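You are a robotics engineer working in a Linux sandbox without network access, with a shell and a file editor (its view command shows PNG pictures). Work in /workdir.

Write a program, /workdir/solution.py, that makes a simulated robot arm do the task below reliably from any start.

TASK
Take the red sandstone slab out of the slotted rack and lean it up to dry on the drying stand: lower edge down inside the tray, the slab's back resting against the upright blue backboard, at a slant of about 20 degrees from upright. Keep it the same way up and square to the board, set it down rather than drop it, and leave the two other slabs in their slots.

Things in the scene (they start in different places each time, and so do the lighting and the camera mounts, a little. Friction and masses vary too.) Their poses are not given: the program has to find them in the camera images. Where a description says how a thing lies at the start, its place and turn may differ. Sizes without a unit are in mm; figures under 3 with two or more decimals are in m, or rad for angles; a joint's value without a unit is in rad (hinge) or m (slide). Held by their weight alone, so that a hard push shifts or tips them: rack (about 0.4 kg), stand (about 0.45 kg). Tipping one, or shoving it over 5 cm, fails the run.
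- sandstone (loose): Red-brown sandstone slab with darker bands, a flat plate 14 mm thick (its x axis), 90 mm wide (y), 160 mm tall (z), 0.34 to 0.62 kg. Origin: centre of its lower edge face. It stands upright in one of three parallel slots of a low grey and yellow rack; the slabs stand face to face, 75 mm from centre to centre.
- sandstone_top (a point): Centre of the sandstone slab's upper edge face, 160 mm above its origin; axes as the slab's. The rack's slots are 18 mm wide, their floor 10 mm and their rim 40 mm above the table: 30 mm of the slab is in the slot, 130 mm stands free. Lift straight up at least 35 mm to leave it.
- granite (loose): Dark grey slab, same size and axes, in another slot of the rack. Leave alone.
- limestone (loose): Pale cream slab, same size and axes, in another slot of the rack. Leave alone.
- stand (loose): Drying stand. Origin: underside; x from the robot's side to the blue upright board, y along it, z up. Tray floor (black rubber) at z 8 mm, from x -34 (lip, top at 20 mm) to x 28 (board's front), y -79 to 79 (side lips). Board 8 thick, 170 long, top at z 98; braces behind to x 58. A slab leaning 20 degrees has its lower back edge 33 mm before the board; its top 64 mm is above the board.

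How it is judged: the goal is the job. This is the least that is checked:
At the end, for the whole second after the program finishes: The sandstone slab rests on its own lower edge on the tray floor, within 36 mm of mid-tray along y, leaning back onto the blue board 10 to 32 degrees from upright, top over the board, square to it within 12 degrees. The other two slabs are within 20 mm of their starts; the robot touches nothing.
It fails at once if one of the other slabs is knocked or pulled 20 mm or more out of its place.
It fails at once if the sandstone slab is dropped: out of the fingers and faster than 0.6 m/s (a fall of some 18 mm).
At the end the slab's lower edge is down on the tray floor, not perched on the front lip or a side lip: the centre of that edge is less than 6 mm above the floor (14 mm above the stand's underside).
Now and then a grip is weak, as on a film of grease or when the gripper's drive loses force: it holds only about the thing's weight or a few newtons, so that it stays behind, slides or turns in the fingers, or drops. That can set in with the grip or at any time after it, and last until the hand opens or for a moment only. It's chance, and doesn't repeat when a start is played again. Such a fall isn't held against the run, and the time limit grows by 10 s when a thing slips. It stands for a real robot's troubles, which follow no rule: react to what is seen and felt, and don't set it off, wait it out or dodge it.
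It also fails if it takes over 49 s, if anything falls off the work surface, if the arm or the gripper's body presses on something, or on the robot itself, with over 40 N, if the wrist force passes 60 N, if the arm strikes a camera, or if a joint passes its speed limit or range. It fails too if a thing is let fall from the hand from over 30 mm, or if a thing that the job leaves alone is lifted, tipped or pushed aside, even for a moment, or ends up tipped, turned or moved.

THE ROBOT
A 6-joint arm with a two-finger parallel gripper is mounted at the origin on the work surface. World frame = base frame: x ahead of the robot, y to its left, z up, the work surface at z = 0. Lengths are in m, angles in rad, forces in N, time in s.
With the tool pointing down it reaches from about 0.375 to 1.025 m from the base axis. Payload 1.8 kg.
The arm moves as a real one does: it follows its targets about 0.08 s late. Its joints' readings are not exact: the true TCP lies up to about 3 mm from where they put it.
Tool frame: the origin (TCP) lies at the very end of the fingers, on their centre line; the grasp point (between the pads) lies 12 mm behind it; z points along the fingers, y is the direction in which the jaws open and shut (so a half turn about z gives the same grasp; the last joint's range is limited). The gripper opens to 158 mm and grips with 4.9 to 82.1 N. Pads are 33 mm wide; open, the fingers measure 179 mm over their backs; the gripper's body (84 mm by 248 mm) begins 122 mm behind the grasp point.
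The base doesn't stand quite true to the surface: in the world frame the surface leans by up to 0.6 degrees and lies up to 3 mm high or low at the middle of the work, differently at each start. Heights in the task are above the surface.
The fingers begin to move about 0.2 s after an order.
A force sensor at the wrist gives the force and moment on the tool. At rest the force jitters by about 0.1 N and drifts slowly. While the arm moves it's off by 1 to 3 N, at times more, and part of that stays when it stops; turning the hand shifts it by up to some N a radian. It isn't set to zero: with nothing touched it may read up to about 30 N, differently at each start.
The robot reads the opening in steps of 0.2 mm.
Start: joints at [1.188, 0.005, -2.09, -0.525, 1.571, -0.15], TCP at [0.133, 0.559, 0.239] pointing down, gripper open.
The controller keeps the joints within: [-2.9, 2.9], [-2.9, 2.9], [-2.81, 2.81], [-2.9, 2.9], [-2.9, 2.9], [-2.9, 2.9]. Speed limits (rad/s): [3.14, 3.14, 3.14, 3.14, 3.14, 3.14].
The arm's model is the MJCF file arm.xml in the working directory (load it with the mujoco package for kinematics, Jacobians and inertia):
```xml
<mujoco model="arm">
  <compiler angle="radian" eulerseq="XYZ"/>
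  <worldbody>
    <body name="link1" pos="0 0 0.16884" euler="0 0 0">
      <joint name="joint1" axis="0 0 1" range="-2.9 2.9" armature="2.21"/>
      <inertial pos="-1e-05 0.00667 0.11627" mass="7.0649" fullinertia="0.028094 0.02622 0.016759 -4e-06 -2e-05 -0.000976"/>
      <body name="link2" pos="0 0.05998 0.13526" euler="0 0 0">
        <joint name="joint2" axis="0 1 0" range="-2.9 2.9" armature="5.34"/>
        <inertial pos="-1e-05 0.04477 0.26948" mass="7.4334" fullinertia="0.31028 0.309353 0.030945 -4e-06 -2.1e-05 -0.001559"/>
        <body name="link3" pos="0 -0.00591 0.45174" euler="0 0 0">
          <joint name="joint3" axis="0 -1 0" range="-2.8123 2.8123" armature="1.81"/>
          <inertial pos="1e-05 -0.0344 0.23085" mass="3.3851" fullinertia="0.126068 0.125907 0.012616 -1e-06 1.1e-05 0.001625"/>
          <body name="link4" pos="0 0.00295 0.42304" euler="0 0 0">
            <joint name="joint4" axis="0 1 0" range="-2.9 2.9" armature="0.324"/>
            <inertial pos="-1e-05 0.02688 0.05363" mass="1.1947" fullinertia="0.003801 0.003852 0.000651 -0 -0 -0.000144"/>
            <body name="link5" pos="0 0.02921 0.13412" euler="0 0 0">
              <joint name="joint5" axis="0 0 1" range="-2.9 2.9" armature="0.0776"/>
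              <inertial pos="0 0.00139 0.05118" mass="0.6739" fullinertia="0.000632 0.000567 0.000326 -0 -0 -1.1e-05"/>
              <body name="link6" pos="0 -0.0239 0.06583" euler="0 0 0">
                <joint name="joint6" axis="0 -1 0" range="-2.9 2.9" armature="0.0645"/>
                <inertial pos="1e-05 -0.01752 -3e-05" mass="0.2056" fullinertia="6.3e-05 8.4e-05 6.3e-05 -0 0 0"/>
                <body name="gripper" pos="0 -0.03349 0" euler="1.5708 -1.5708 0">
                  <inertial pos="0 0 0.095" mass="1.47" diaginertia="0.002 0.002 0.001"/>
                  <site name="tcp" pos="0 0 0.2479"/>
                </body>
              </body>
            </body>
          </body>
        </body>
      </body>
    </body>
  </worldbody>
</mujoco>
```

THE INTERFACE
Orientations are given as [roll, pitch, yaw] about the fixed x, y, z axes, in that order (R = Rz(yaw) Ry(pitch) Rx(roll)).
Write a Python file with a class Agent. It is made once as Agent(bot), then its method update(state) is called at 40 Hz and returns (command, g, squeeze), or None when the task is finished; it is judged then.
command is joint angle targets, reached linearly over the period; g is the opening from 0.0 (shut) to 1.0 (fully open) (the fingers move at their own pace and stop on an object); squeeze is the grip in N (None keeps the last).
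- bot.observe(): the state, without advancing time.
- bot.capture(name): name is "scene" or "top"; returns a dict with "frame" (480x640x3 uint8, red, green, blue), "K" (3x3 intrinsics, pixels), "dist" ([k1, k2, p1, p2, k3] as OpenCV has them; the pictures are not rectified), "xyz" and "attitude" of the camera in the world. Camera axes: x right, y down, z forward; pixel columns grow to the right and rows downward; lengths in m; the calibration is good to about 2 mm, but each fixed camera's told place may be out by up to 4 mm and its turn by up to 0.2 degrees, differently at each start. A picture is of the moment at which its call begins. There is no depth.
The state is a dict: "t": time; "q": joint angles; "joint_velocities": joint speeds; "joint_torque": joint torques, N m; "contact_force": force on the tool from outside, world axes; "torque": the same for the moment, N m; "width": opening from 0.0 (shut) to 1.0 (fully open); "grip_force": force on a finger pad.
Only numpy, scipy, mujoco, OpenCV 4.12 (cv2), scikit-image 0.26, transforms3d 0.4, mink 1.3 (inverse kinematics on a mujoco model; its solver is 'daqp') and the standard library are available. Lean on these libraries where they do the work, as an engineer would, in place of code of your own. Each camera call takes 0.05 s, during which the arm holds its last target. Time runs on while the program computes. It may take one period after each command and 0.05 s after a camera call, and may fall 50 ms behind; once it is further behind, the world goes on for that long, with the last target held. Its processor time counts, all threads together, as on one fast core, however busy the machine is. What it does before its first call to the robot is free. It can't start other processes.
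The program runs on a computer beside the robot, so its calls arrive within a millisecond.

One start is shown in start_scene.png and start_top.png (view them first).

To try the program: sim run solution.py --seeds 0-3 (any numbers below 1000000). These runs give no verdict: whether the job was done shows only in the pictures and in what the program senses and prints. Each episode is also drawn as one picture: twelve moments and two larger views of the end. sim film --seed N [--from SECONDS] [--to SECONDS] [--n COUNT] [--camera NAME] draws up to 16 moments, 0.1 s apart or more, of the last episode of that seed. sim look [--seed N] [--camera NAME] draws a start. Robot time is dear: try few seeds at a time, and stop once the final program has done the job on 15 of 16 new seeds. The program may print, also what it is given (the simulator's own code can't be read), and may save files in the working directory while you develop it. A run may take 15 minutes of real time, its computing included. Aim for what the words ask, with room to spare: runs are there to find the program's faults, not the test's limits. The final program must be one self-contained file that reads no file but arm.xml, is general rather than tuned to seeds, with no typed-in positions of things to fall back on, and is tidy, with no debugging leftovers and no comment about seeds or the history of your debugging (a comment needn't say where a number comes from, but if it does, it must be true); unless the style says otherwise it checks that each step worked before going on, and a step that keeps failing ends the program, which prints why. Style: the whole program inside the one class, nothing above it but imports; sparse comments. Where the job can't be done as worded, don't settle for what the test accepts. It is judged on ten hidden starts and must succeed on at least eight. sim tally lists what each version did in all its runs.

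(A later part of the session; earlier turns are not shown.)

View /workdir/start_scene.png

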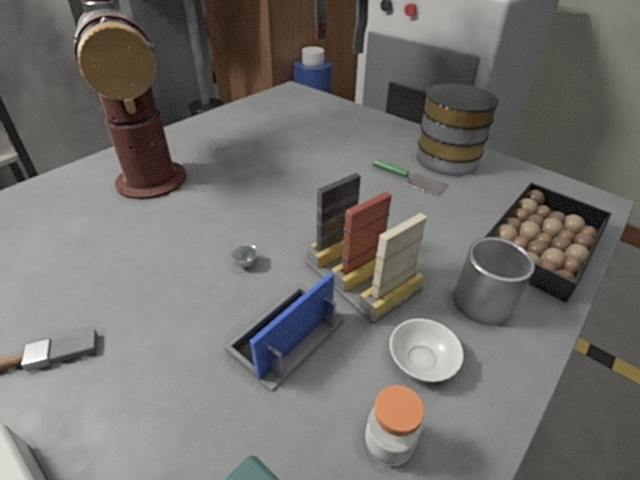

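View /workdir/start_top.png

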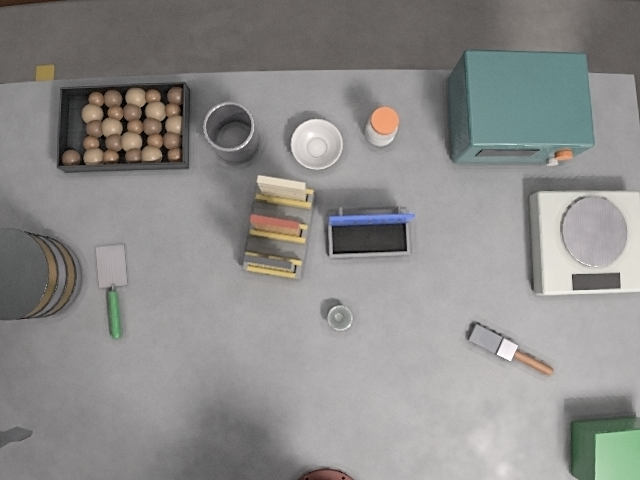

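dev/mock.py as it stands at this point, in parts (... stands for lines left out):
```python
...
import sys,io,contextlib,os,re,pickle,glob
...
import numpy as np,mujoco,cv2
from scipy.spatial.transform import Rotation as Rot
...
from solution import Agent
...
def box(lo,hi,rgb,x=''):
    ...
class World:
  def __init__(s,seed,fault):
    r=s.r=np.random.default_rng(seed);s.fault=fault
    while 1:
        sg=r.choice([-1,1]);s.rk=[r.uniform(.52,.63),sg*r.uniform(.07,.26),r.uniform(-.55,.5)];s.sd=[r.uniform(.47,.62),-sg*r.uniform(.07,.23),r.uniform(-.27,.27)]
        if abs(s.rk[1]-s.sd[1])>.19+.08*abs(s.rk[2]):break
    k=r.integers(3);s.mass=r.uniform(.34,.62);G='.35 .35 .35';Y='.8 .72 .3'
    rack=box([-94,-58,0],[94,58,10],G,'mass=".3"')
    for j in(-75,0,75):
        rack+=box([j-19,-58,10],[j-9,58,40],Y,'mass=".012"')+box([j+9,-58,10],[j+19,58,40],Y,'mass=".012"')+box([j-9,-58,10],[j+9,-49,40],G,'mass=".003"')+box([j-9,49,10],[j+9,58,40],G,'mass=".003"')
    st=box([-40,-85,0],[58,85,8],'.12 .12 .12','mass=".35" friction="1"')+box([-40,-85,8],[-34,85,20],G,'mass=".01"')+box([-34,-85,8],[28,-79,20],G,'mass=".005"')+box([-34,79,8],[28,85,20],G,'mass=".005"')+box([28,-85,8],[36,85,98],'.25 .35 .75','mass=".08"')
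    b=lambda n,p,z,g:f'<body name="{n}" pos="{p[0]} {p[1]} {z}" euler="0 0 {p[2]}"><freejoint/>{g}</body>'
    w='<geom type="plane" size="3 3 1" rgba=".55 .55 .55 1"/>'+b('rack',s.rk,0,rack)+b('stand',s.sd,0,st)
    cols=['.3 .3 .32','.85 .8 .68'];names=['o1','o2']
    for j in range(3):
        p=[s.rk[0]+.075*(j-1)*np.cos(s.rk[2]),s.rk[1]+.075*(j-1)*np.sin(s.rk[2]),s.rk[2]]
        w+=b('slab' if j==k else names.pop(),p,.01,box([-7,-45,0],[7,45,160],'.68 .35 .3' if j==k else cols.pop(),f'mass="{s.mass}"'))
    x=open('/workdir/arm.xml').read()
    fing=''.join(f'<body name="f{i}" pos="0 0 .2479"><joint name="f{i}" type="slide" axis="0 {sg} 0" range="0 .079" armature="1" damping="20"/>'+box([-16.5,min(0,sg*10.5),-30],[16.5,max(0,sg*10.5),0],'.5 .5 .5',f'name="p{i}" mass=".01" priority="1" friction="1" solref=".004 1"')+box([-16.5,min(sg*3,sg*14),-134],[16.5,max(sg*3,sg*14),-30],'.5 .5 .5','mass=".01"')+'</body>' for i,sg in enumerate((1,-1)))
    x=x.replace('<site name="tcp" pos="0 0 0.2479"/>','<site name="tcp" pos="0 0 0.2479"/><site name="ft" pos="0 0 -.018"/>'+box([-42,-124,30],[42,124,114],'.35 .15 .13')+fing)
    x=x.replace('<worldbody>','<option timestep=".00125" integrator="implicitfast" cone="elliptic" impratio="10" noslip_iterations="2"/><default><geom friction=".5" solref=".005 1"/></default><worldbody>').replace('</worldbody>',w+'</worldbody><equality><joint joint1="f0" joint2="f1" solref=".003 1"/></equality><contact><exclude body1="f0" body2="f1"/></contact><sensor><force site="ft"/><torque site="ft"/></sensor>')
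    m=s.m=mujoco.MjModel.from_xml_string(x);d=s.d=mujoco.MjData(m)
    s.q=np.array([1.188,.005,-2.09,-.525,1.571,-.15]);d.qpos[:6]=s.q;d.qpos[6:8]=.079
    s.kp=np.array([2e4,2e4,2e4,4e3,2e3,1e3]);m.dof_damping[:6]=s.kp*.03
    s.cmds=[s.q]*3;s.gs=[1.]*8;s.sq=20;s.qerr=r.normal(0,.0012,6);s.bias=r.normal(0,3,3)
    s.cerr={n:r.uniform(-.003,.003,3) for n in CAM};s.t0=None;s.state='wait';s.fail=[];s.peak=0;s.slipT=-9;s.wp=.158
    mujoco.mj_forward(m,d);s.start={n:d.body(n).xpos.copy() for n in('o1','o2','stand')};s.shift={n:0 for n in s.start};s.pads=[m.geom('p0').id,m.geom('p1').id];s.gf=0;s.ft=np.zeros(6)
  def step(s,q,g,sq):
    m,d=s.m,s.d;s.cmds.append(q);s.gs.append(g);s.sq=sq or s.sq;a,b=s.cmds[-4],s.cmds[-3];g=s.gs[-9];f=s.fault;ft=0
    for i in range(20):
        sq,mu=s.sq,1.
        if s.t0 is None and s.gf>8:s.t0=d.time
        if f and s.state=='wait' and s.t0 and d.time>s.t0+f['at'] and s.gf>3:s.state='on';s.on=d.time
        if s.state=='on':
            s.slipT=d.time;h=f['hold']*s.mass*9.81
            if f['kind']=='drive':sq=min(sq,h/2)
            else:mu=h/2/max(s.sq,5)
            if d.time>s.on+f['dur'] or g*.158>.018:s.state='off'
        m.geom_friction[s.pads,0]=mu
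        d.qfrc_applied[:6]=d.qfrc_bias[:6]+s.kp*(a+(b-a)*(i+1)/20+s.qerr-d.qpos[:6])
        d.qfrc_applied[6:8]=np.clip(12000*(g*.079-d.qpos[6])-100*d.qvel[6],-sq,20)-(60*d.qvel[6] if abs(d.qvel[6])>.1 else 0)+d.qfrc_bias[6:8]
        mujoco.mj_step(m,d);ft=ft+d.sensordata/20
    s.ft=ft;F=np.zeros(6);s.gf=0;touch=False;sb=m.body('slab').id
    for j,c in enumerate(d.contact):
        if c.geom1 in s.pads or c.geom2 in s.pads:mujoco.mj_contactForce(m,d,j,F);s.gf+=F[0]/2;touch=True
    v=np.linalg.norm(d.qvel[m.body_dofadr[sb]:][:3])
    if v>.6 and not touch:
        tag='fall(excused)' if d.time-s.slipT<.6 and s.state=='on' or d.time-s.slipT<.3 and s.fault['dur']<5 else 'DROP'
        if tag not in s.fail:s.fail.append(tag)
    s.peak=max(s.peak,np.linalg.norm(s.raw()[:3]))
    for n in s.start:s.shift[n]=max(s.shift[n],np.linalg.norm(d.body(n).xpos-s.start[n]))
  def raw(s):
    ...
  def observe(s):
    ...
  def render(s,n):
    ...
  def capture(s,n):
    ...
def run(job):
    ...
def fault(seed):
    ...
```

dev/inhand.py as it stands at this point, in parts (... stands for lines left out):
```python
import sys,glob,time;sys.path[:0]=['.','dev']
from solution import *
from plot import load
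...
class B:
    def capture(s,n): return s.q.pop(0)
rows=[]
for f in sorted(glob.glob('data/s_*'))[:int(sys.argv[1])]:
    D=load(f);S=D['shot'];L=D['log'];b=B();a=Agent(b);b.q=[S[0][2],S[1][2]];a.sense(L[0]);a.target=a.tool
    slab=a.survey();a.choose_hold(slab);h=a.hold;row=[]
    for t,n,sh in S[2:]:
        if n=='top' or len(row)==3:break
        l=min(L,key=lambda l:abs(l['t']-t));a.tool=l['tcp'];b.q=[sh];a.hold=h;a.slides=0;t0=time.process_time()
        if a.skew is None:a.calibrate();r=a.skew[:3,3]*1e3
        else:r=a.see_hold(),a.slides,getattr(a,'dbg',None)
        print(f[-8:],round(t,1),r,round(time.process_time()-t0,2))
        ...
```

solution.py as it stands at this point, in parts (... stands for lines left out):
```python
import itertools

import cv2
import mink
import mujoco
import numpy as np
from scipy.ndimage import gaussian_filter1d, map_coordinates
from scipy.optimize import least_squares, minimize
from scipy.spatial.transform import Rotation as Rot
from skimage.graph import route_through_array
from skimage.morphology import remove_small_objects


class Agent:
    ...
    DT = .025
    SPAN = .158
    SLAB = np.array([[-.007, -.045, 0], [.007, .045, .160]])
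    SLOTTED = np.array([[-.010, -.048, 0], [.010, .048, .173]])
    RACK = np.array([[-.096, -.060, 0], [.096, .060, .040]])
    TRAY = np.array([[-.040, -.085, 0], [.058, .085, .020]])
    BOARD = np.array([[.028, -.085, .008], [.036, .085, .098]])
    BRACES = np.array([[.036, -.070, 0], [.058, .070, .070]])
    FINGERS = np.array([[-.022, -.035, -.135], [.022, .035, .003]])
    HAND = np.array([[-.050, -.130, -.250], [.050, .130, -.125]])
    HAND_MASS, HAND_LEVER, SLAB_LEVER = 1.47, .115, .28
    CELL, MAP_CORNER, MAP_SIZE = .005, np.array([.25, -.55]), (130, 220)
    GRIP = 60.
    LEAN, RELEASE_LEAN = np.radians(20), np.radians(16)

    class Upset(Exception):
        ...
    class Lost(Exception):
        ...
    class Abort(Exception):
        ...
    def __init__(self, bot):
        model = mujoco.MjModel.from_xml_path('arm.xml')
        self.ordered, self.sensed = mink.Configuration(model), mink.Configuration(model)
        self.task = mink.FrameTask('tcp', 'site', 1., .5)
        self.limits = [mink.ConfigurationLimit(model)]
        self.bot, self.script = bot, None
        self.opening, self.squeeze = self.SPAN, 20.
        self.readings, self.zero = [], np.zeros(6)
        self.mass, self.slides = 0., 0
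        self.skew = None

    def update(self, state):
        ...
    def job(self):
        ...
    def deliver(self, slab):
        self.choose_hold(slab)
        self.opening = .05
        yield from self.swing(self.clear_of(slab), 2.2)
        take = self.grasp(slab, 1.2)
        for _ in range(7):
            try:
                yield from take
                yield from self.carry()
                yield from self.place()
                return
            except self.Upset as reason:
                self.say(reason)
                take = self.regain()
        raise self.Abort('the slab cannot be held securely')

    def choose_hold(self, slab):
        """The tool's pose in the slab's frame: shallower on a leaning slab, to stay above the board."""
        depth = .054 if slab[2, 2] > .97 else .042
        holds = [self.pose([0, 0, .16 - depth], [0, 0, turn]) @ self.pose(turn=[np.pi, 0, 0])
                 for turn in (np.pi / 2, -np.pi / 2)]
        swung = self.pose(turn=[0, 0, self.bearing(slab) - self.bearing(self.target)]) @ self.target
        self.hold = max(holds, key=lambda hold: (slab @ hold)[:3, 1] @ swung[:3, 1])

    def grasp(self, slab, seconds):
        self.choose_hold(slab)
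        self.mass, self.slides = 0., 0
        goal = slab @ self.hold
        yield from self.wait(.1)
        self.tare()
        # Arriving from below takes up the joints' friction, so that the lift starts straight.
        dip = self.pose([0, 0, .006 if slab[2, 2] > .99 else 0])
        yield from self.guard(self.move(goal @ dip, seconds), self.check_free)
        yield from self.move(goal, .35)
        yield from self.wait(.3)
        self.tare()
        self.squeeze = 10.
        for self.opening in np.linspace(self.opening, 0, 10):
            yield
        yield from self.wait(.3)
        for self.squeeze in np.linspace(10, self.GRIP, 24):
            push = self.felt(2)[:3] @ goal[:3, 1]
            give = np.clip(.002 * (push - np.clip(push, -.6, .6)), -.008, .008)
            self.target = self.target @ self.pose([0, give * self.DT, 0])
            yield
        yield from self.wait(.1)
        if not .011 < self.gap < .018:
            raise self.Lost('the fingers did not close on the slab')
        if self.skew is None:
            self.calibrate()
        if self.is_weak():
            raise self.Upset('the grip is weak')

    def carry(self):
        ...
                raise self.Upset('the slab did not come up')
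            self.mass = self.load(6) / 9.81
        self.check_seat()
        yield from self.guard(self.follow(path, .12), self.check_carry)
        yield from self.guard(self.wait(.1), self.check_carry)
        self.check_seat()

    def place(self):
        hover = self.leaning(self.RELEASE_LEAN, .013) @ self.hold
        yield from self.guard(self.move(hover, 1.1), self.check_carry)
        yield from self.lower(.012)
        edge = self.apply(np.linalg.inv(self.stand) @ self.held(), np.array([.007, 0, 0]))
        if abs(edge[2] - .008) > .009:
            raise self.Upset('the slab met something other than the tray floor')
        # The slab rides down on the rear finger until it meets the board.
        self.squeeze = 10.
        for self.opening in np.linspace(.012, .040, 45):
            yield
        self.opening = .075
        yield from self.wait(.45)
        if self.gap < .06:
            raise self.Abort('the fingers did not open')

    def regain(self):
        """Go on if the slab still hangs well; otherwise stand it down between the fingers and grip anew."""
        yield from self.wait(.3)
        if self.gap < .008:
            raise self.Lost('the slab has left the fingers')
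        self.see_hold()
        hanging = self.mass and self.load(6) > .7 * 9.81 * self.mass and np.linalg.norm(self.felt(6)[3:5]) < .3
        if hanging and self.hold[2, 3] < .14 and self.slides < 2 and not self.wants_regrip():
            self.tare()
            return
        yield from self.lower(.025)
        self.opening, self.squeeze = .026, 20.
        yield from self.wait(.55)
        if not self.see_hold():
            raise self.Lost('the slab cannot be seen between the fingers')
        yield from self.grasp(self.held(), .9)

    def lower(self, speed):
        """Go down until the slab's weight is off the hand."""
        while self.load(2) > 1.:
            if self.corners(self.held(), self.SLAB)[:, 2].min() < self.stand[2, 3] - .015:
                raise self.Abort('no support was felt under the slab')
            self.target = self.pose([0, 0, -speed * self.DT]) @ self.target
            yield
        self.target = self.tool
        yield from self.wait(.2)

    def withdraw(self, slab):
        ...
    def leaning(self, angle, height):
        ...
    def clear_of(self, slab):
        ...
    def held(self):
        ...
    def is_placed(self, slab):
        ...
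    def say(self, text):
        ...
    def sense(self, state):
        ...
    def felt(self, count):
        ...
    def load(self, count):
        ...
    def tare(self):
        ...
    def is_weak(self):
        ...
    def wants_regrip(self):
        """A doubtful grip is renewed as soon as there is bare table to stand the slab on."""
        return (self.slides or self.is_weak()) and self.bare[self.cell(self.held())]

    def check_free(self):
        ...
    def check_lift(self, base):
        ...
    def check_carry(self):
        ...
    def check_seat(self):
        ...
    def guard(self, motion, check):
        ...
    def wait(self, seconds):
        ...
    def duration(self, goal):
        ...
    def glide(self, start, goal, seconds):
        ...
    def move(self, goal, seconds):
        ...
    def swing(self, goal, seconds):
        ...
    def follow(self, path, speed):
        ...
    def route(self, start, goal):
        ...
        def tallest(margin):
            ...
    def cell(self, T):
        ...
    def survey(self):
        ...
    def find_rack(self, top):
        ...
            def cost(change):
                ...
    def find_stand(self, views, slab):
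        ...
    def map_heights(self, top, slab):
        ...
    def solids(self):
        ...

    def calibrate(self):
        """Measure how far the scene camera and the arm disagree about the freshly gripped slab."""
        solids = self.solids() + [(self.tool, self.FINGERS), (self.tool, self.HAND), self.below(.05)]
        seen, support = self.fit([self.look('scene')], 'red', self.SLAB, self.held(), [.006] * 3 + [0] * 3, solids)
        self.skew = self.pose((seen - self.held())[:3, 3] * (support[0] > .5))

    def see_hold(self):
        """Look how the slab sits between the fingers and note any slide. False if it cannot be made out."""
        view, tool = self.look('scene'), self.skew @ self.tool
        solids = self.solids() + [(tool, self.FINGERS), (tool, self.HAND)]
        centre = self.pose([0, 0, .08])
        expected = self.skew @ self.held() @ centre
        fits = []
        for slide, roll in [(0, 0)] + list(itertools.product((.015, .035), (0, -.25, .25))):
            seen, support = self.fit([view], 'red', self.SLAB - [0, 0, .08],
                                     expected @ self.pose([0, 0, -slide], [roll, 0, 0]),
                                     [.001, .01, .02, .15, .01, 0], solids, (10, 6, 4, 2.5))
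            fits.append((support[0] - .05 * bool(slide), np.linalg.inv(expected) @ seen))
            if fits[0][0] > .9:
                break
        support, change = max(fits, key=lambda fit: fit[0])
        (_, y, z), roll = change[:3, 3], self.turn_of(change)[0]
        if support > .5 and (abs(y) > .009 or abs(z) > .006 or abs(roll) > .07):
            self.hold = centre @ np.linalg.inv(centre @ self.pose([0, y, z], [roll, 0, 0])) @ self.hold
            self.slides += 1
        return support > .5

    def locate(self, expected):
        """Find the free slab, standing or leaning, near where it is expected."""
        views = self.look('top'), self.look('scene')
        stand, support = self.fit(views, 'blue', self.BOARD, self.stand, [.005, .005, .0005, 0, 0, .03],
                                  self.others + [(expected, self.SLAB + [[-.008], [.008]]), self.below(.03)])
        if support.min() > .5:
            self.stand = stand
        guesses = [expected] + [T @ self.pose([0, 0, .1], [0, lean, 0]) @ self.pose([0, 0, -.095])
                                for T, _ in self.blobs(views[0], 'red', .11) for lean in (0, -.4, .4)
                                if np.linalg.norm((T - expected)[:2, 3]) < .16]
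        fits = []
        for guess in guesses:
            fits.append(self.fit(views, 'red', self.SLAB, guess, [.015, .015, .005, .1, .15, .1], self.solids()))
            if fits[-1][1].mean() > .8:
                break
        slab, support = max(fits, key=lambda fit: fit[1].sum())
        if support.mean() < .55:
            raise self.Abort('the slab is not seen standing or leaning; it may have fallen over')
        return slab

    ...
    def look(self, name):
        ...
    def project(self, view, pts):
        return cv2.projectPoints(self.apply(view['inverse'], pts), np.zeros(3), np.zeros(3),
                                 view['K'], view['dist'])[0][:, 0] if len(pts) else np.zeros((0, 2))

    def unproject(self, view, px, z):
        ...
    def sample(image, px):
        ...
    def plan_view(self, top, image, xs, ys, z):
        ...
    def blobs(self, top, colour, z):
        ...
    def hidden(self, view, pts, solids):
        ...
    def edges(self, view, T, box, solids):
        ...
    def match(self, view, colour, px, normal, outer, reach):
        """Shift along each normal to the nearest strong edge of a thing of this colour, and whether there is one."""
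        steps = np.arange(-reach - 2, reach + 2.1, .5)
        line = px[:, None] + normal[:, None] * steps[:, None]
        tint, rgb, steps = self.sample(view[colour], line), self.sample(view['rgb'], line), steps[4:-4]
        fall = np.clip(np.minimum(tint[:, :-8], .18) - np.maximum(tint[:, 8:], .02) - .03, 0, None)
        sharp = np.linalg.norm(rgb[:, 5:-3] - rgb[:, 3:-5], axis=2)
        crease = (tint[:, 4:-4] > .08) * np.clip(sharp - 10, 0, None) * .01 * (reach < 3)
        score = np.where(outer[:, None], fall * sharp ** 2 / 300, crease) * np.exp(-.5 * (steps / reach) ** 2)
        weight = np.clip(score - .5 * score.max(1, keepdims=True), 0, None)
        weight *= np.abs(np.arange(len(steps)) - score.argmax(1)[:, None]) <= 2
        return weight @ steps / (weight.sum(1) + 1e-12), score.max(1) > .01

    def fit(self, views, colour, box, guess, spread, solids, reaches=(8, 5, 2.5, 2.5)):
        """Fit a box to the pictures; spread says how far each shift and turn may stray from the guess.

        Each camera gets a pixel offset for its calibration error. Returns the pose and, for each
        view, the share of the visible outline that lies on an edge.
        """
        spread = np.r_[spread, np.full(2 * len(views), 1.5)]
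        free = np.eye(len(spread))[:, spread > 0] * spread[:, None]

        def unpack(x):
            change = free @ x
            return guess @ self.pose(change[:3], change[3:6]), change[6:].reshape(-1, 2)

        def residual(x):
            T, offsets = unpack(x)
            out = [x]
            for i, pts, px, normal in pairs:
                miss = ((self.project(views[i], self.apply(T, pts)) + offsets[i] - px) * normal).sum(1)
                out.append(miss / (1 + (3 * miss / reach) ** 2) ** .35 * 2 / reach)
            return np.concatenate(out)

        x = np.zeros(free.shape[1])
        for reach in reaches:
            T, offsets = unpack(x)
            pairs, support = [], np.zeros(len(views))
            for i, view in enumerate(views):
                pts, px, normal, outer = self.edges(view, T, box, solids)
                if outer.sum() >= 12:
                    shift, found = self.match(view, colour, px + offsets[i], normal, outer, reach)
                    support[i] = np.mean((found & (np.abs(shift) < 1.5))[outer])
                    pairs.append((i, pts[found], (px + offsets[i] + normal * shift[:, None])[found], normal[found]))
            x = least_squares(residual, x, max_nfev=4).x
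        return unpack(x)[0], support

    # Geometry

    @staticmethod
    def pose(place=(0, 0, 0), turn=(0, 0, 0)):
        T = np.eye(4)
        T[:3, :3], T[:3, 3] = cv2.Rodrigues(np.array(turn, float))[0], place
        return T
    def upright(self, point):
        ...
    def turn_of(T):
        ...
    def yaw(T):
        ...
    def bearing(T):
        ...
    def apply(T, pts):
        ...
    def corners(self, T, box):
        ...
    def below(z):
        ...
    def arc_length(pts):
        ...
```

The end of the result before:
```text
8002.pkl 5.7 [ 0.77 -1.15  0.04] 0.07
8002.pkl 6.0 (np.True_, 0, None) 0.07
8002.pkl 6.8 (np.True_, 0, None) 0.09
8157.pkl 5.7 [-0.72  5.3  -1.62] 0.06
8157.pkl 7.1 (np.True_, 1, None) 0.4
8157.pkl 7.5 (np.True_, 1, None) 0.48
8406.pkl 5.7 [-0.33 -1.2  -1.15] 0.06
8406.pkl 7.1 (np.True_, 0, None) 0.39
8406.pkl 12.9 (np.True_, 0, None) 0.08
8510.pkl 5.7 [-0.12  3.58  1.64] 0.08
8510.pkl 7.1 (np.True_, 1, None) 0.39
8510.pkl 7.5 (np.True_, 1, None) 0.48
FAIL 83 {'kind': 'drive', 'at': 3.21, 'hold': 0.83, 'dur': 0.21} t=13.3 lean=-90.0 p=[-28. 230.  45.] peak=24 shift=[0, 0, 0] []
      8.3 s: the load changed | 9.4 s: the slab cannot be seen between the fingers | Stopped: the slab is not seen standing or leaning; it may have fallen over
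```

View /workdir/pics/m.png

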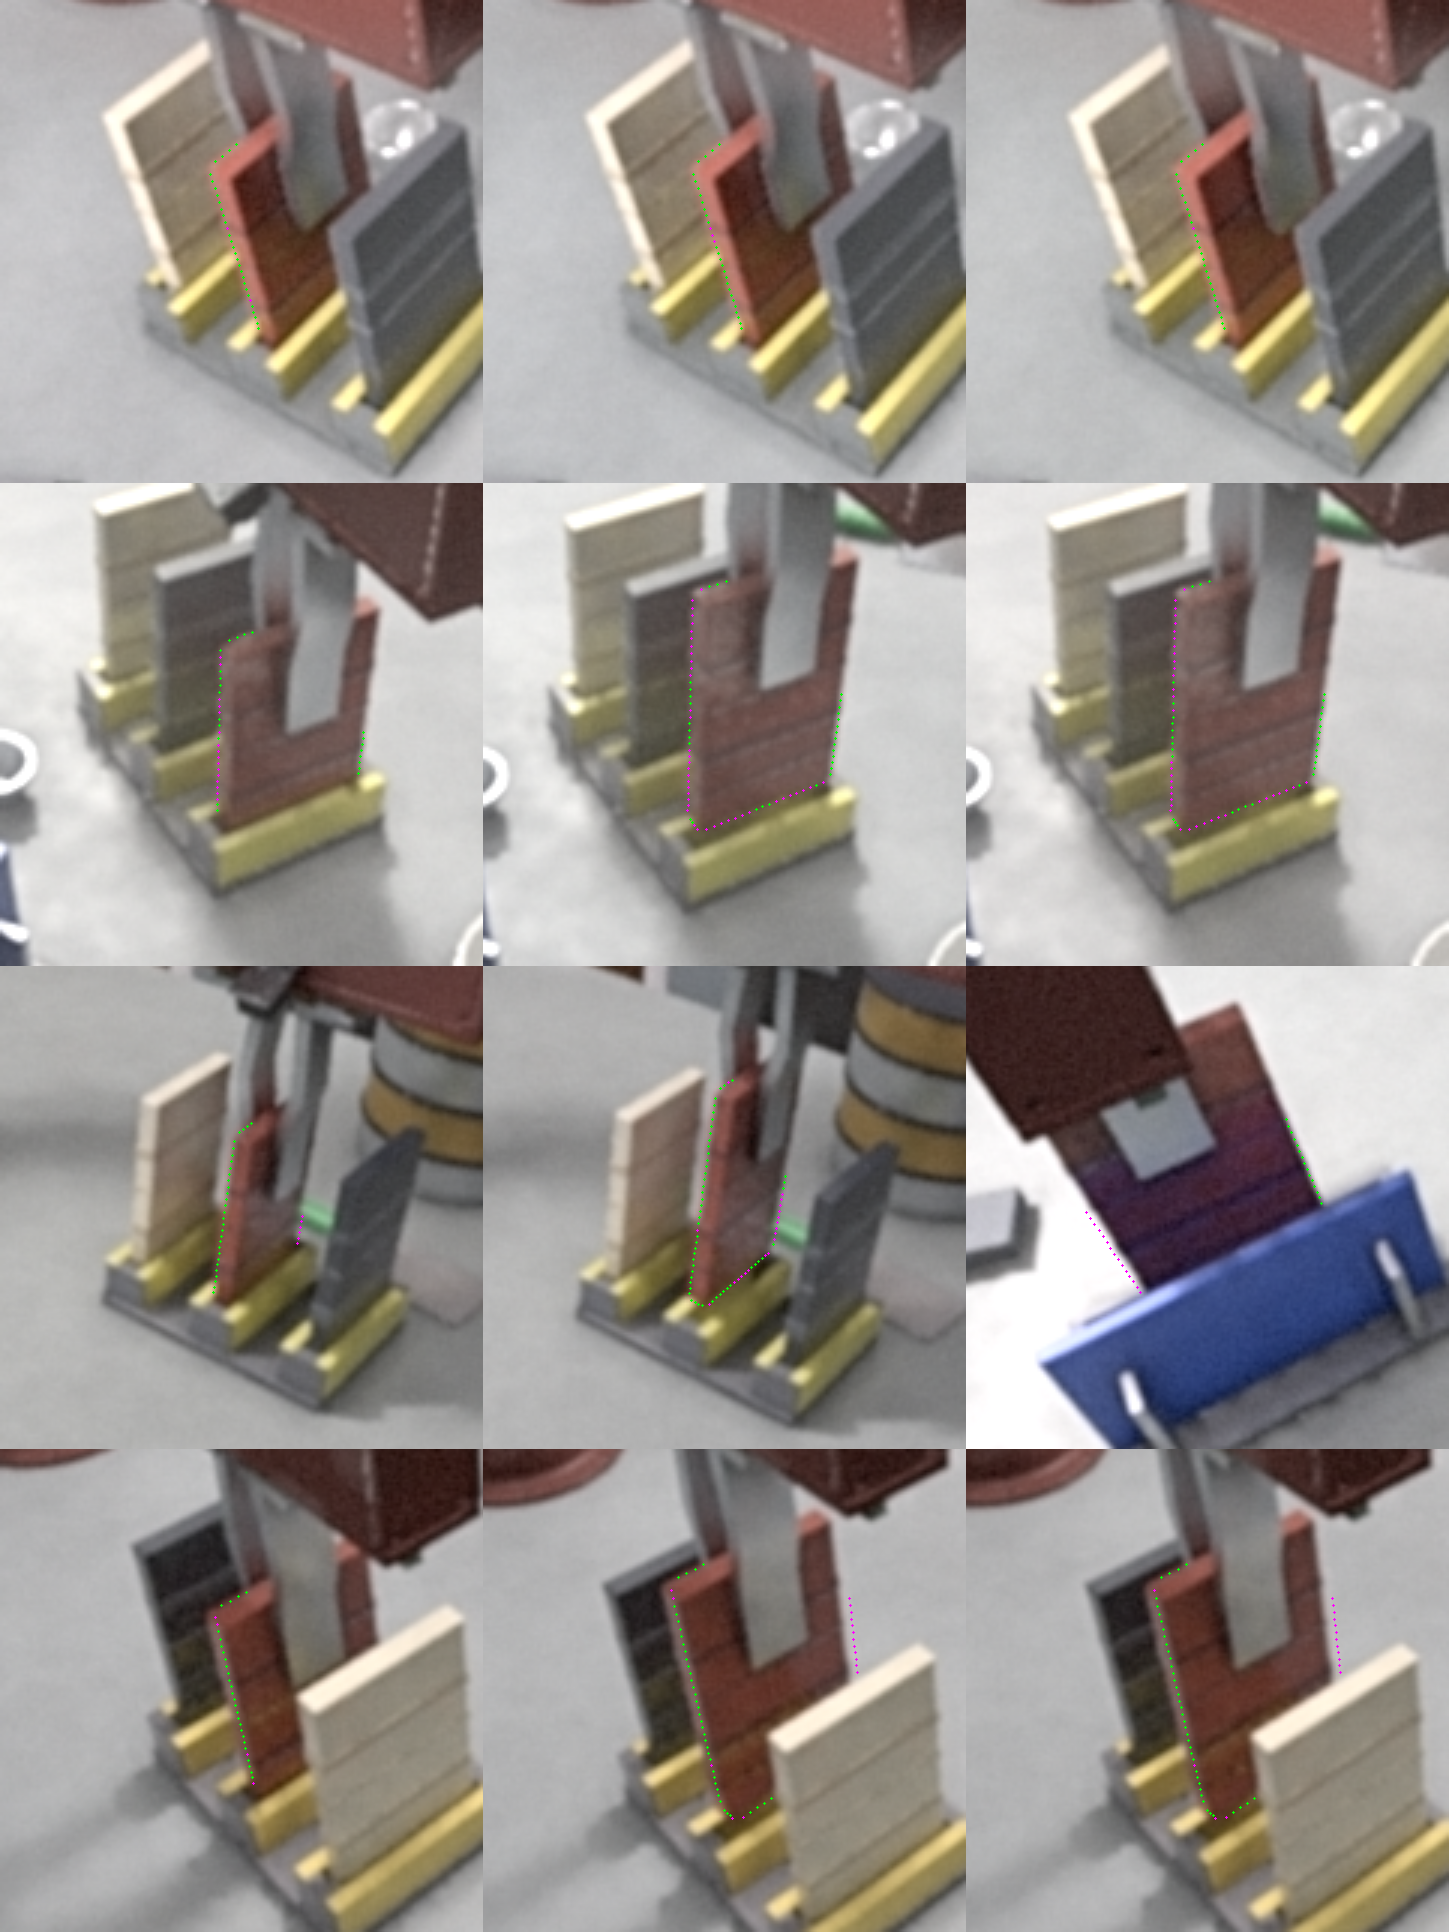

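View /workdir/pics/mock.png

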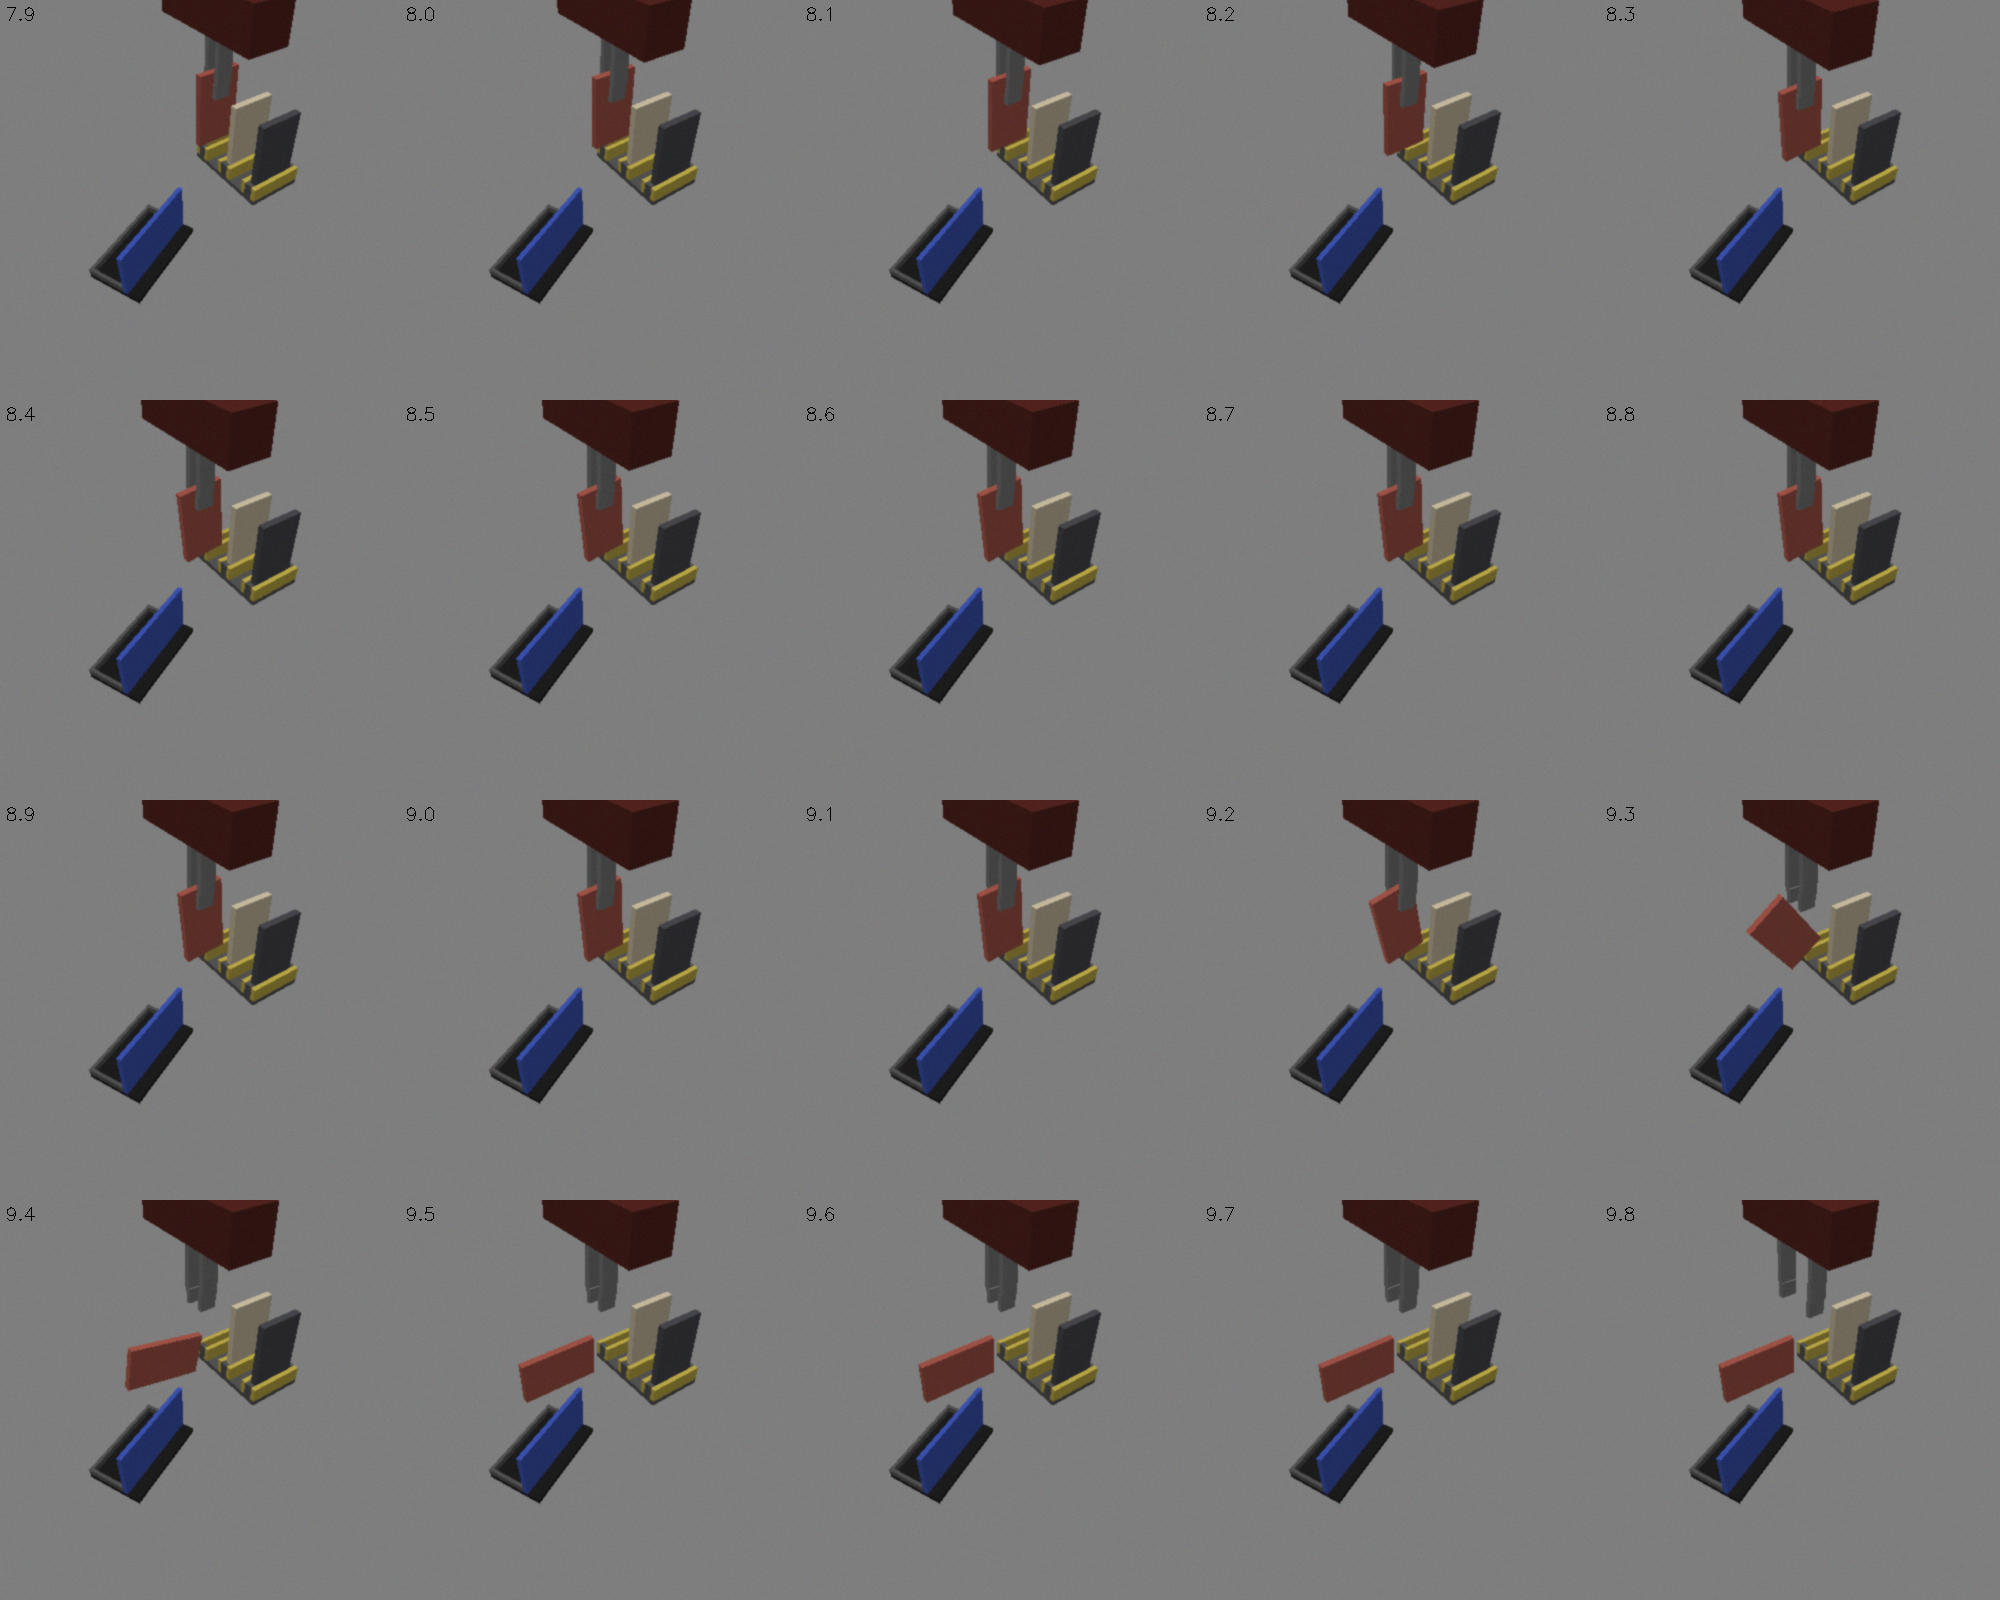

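```bash
cd /workdir; python - <<'E'
s=open('solution.py').read()
def rep(a,b):
    global s
    assert s.count(a)==1,a
    s=s.replace(a,b)
def between(a,b,new):
    global s
    i=s.index(a);j=s.index(b,i);s=s[:i]+new+s[j:]
rep("[[-.022, -.035, -.135], [.022, .035, .003]]","[[-.018, -.022, -.135], [.018, .022, .002]]")
rep("[[-.050, -.130, -.250], [.050, .130, -.125]]","[[-.045, -.127, -.250], [.045, .127, -.130]]")
rep("import least_squares, minimize","import approx_fprime, minimize")
rep("reaches=(8, 5, 2.5, 2.5)","reaches=(8, 8, 5, 4, 2.5, 2.5)")
between("        def residual(x):","    # Geometry",'''        def residual(x):
            T, offsets = unpack(x)
            misses = [((self.project(views[i], self.apply(T, pts)) + offsets[i] - px) * pull).sum(1)
                      for i, pts, px, pull in pairs]
            return np.concatenate([x] + misses)

        x = np.zeros(free.shape[1])
        for reach in reaches:
            T, offsets = unpack(x)
            pairs, support = [], np.zeros(len(views))
            for i, view in enumerate(views):
                pts, px, normal, outer = self.edges(view, T, box, solids)
                if outer.sum() >= 12:
                    shift, found = self.match(view, colour, px + offsets[i], normal, outer, reach)
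                    support[i] = np.mean((found & (np.abs(shift) < 1.5))[outer])
                    weight = found * 3 / np.hypot(reach, 2 * shift)
                    pairs.append((i, pts, px + offsets[i] + normal * shift[:, None], normal * weight[:, None]))
            x = x - np.linalg.lstsq(approx_fprime(x, residual, 1e-4), residual(x), rcond=None)[0]
        return unpack(x)[0], support

''')
rep('''        return cv2.projectPoints(self.apply(view['inverse'], pts), np.zeros(3), np.zeros(3),
                                 view['K'], view['dist'])[0][:, 0] if len(pts) else np.zeros((0, 2))''','''        local = self.apply(view['inverse'], pts)
        return cv2.projectPoints(local, np.zeros(3), np.zeros(3), view['K'], view['dist'])[0][:, 0]''')
rep("np.maximum(tint[:, 8:], .02) - .03, 0, None)","np.maximum(tint[:, 8:], .015) - .02, 0, None)")
rep("fall * sharp ** 2 / 300","fall * (sharp + 8) ** 2 / 400")
between("    def see_hold(self):","    def locate(",'''    def see_hold(self):
        """Look how the slab sits between the fingers and note any slide. False if it cannot be made out."""
        views, tool = [self.look('scene')], self.skew @ self.tool
        solids = self.solids() + [(tool, self.FINGERS), (tool, self.HAND)]
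        believed = tool @ np.linalg.inv(self.hold)
        _, (agreement,) = self.fit(views, 'red', self.SLAB, believed, [.002] * 3 + [0] * 3, solids, (4, 2.5, 2.5))
        if agreement > .9:
            return True
        centre = tool @ np.linalg.inv(self.planned_hold) @ self.pose([0, 0, .08])
        fits = [self.fit(views, 'red', self.SLAB - [0, 0, .08], centre @ self.pose([0, 0, -slide], [roll, 0, 0]),
                         [.001, .008, .015, .12, .005, 0], solids)
                for slide, roll in [(0, 0), (.015, 0), (.03, 0), (.045, 0), (.02, -.25), (.02, .25)]]
        seen, (support,) = max(fits, key=lambda fit: fit[1][0])
        if support > max(agreement + .1, .6):
            change = np.linalg.inv(believed) @ seen @ self.pose([0, 0, -.08])
            (_, y, z), roll = change[:3, 3], self.turn_of(change)[0]
            if abs(y) > .01 or abs(z) > .006 or abs(roll) > .08:
                self.hold = np.linalg.inv(self.pose([0, y, z], [roll, 0, 0])) @ self.hold
                self.slides += 1
        return max(agreement, support) > .55

''')
rep("        self.hold = max(holds, key=lambda hold: (slab @ hold)[:3, 1] @ swung[:3, 1])","        self.hold = self.planned_hold = max(holds, key=lambda hold: (slab @ hold)[:3, 1] @ swung[:3, 1])")
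rep('''                yield from self.carry()
                yield from self.place()
                return''','''                if not self.is_set_down():
                    yield from self.carry()
                    yield from self.set_down()
                yield from self.release()
                return''')
between("    def place(self):","        # The slab rides",'''    def set_down(self):
        hover = self.leaning(self.RELEASE_LEAN, .013) @ self.hold
        yield from self.guard(self.move(hover, 1.1), self.check_carry)
        yield from self.lower(.012)
        if not self.is_set_down():
            raise self.Upset('the slab met something other than the tray floor')

    def is_set_down(self):
        local = np.linalg.inv(self.stand) @ self.held()
        x, y, z = local[:3, 3]
        tilted = local[0, 2] > np.sin(np.radians(9)) and abs(local[1, 2]) < .15
        return self.mass and self.load(4) < 1.5 and tilted and abs(x + .012) < .01 and abs(y) < .02 and z < .035

    def release(self):
''')
between("        hanging = self.mass and","        self.opening, self.squeeze = .026",'''        if self.mass and self.hold[2, 3] < .14 and not self.wants_regrip():
            if self.load(6) > 7 * self.mass and np.linalg.norm(self.felt(6)[3:5]) < .3 and self.slides < 2:
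                self.tare()
                return
            # Resting on an edge, the slab would topple out of open fingers, so first try to lift it off.
            if not (self.tried_lift or self.is_weak() or self.is_set_down() or self.over_table()):
                self.tried_lift = True
                return
        yield from self.lower(.02)
        if self.is_set_down():
            return
''')
rep("        self.mass, self.slides = 0., 0\n        goal","        self.mass, self.slides, self.tried_lift = 0., 0, False\n        goal")
rep("        self.mass, self.slides = 0., 0\n        self.skew = None","        self.mass, self.skew = 0., None")
rep("            if self.corners(self.held(), self.SLAB)[:, 2].min() < self.stand[2, 3] - .015:","            if self.tool[2, 3] < self.stand[2, 3] + .09:")
rep("        return (self.slides or self.is_weak()) and self.bare[self.cell(self.held())]","        return (self.slides or self.is_weak()) and self.over_table()\n\n    def over_table(self):\n        return self.bare[self.cell(self.held())]")
open('solution.py','w').write(s)
m=open('dev/mock.py').read()
m=m.replace("[2e4,2e4,2e4,4e3,2e3,1e3]);m.dof_damping[:6]=s.kp*.03","[5e3,5e3,4e3,1.5e3,1e3,5e2]);m.dof_damping[:6]=s.kp*.05").replace("s.cmds=[s.q]*3","s.cmds=[s.q]*3").replace("s.cmds[-4],s.cmds[-3]","s.cmds[-3],s.cmds[-2]")
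open('dev/mock.py','w').write(m)
t=open('dev/inhand.py').read()
t=t.replace("        print(f[-8:]","""        if isinstance(r,tuple):
            o=[]
            for dz,ro in((.012,0),(.025,0),(.042,0),(.02,.2)):
                a.hold=a.planned_hold=np.linalg.inv(a.pose([0,0,.08+dz],[ro,0,0])@a.pose([0,0,-.08]))@h;b.q=[sh];ok=a.see_hold();e=a.hold@np.linalg.inv(h);o.append((int(ok),*np.round([e[1,3]*1e3,e[2,3]*1e3,np.degrees(e[2,1])]).astype(int).tolist()))
            a.planned_hold=h;r=(bool(r[0]),r[1],o)
        print(f[-8:]""")
open('dev/inhand.py','w').write(t)
E
export OMP_NUM_THREADS=1; python dev/inhand.py 4; cat > dev/ts.py <<'E'
import pickle,glob,time,sys
sys.path.insert(0,'.')
from solution import *
np.set_printoptions(precision=4,suppress=True,linewidth=200)
class B:
    def capture(s,n): return d[n][0]
class A(Agent):
    def fit(s,*a):
        r=Agent.fit(s,*a);print(a[1],r[0][:3,3],round(np.degrees(s.yaw(r[0])),1),r[1].round(2),end=' | ');return r
for f in sorted(glob.glob('data/g_*')):
    d=pickle.load(open(f,'rb'));s=A(B());t0=time.process_time();s.survey();print(round(time.process_time()-t0,2))
E
python dev/ts.py
```

View /workdir/pics/m.png

```text
8002.pkl 5.7 [-2.05  1.   -3.39] 0.05
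8002.pkl 6.0 (True, 0, [(1, 0, -12, 0), (1, -1, 0, 0), (1, -1, 0, 0), (1, -2, 0, 0)]) 0.73
8002.pkl 6.8 (True, 0, [(1, -1, 0, 0), (1, -1, 0, 0), (1, -1, 0, 0), (1, -1, 0, 0)]) 0.97
8157.pkl 5.7 [-3.07  7.53 -4.19] 0.06
8157.pkl 7.1 (True, 0, [(1, 0, -12, 0), (1, -3, 0, -1), (1, -3, -1, -1), (1, -3, 0, -1)]) 1.24
8157.pkl 7.5 (True, 0, [(1, 0, -12, 0), (1, -2, -1, -1), (1, -2, -1, -1), (1, -3, -1, -1)]) 1.22
8406.pkl 5.7 [-0.27  1.31 -1.73] 0.05
8406.pkl 7.1 (True, 0, [(1, 0, -12, 0), (1, 2, -1, 3), (1, 2, -1, 3), (1, 1, 0, 3)]) 0.86
8406.pkl 12.9 (True, 0, [(1, 0, -12, 0), (1, 0, -25, 0), (1, -1, -27, 0), (1, -1, -20, 0)]) 0.63
8510.pkl 5.7 [-2.19  2.05  0.64] 0.06
8510.pkl 7.1 (True, 0, [(1, -3, 4, -1), (1, -3, 4, -1), (1, 0, -42, 0), (1, -3, 2, -1)]) 1.09
8510.pkl 7.5 (True, 0, [(1, -3, 4, -1), (1, -3, 4, -1), (1, -2, 3, 0), (1, -3, 3, -1)]) 1.12
red [ 0.474  -0.1778  0.0065] 23.7 [1. 1.] | blue [ 0.4855  0.2338 -0.0016] -11.5 [0.79 0.98] | 0.51
red [ 0.5354 -0.1801  0.001 ] 9.5 [1.   0.89] | blue [ 0.6163  0.2236 -0.0019] -3.3 [1.   0.95] | 0.48
red [0.5482 0.2571 0.0095] -8.3 [1.   0.98] | blue [ 0.5874 -0.2116 -0.0038] -15.1 [1.   0.99] | 0.43
red [0.5033 0.2011 0.0086] -20.4 [1.   0.91] | blue [ 0.5297 -0.0702  0.0006] 7.5 [0.98 0.83] | 0.39
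red [0.6294 0.0797 0.0084] 1.3 [1. 1.] | blue [ 0.5034 -0.1138 -0.0005] -6.2 [1.   0.95] | 0.34
red [0.5528 0.1615 0.0095] -32.2 [1.   0.74] | blue [ 0.4693 -0.0815 -0.0011] -11.0 [1.   0.98] | 0.3
red [ 0.6444 -0.2835  0.0037] -18.4 [1. 1.] | blue [ 0.4919  0.0924 -0.0029] -15.5 [1.   0.91] | 0.32
red [ 0.446  -0.0908  0.0079] 5.6 [1. 1.] | blue [0.5977 0.1153 0.0006] 10.8 [1. 1.] | 0.34
red [0.5667 0.2497 0.0075] 22.1 [1.   0.83] | blue [ 0.5138 -0.2051 -0.0047] -4.2 [1. 1.] | 0.44
red [0.5992 0.0642 0.006 ] -22.2 [1.   0.69] | blue [ 0.5183 -0.1902 -0.0034] 11.1 [1.   0.36] | 0.42
red [ 0.5366 -0.1943  0.006 ] -6.1 [1.   0.97] | blue [0.587  0.1997 0.0009] 14.7 [1.   0.94] | 0.39
```

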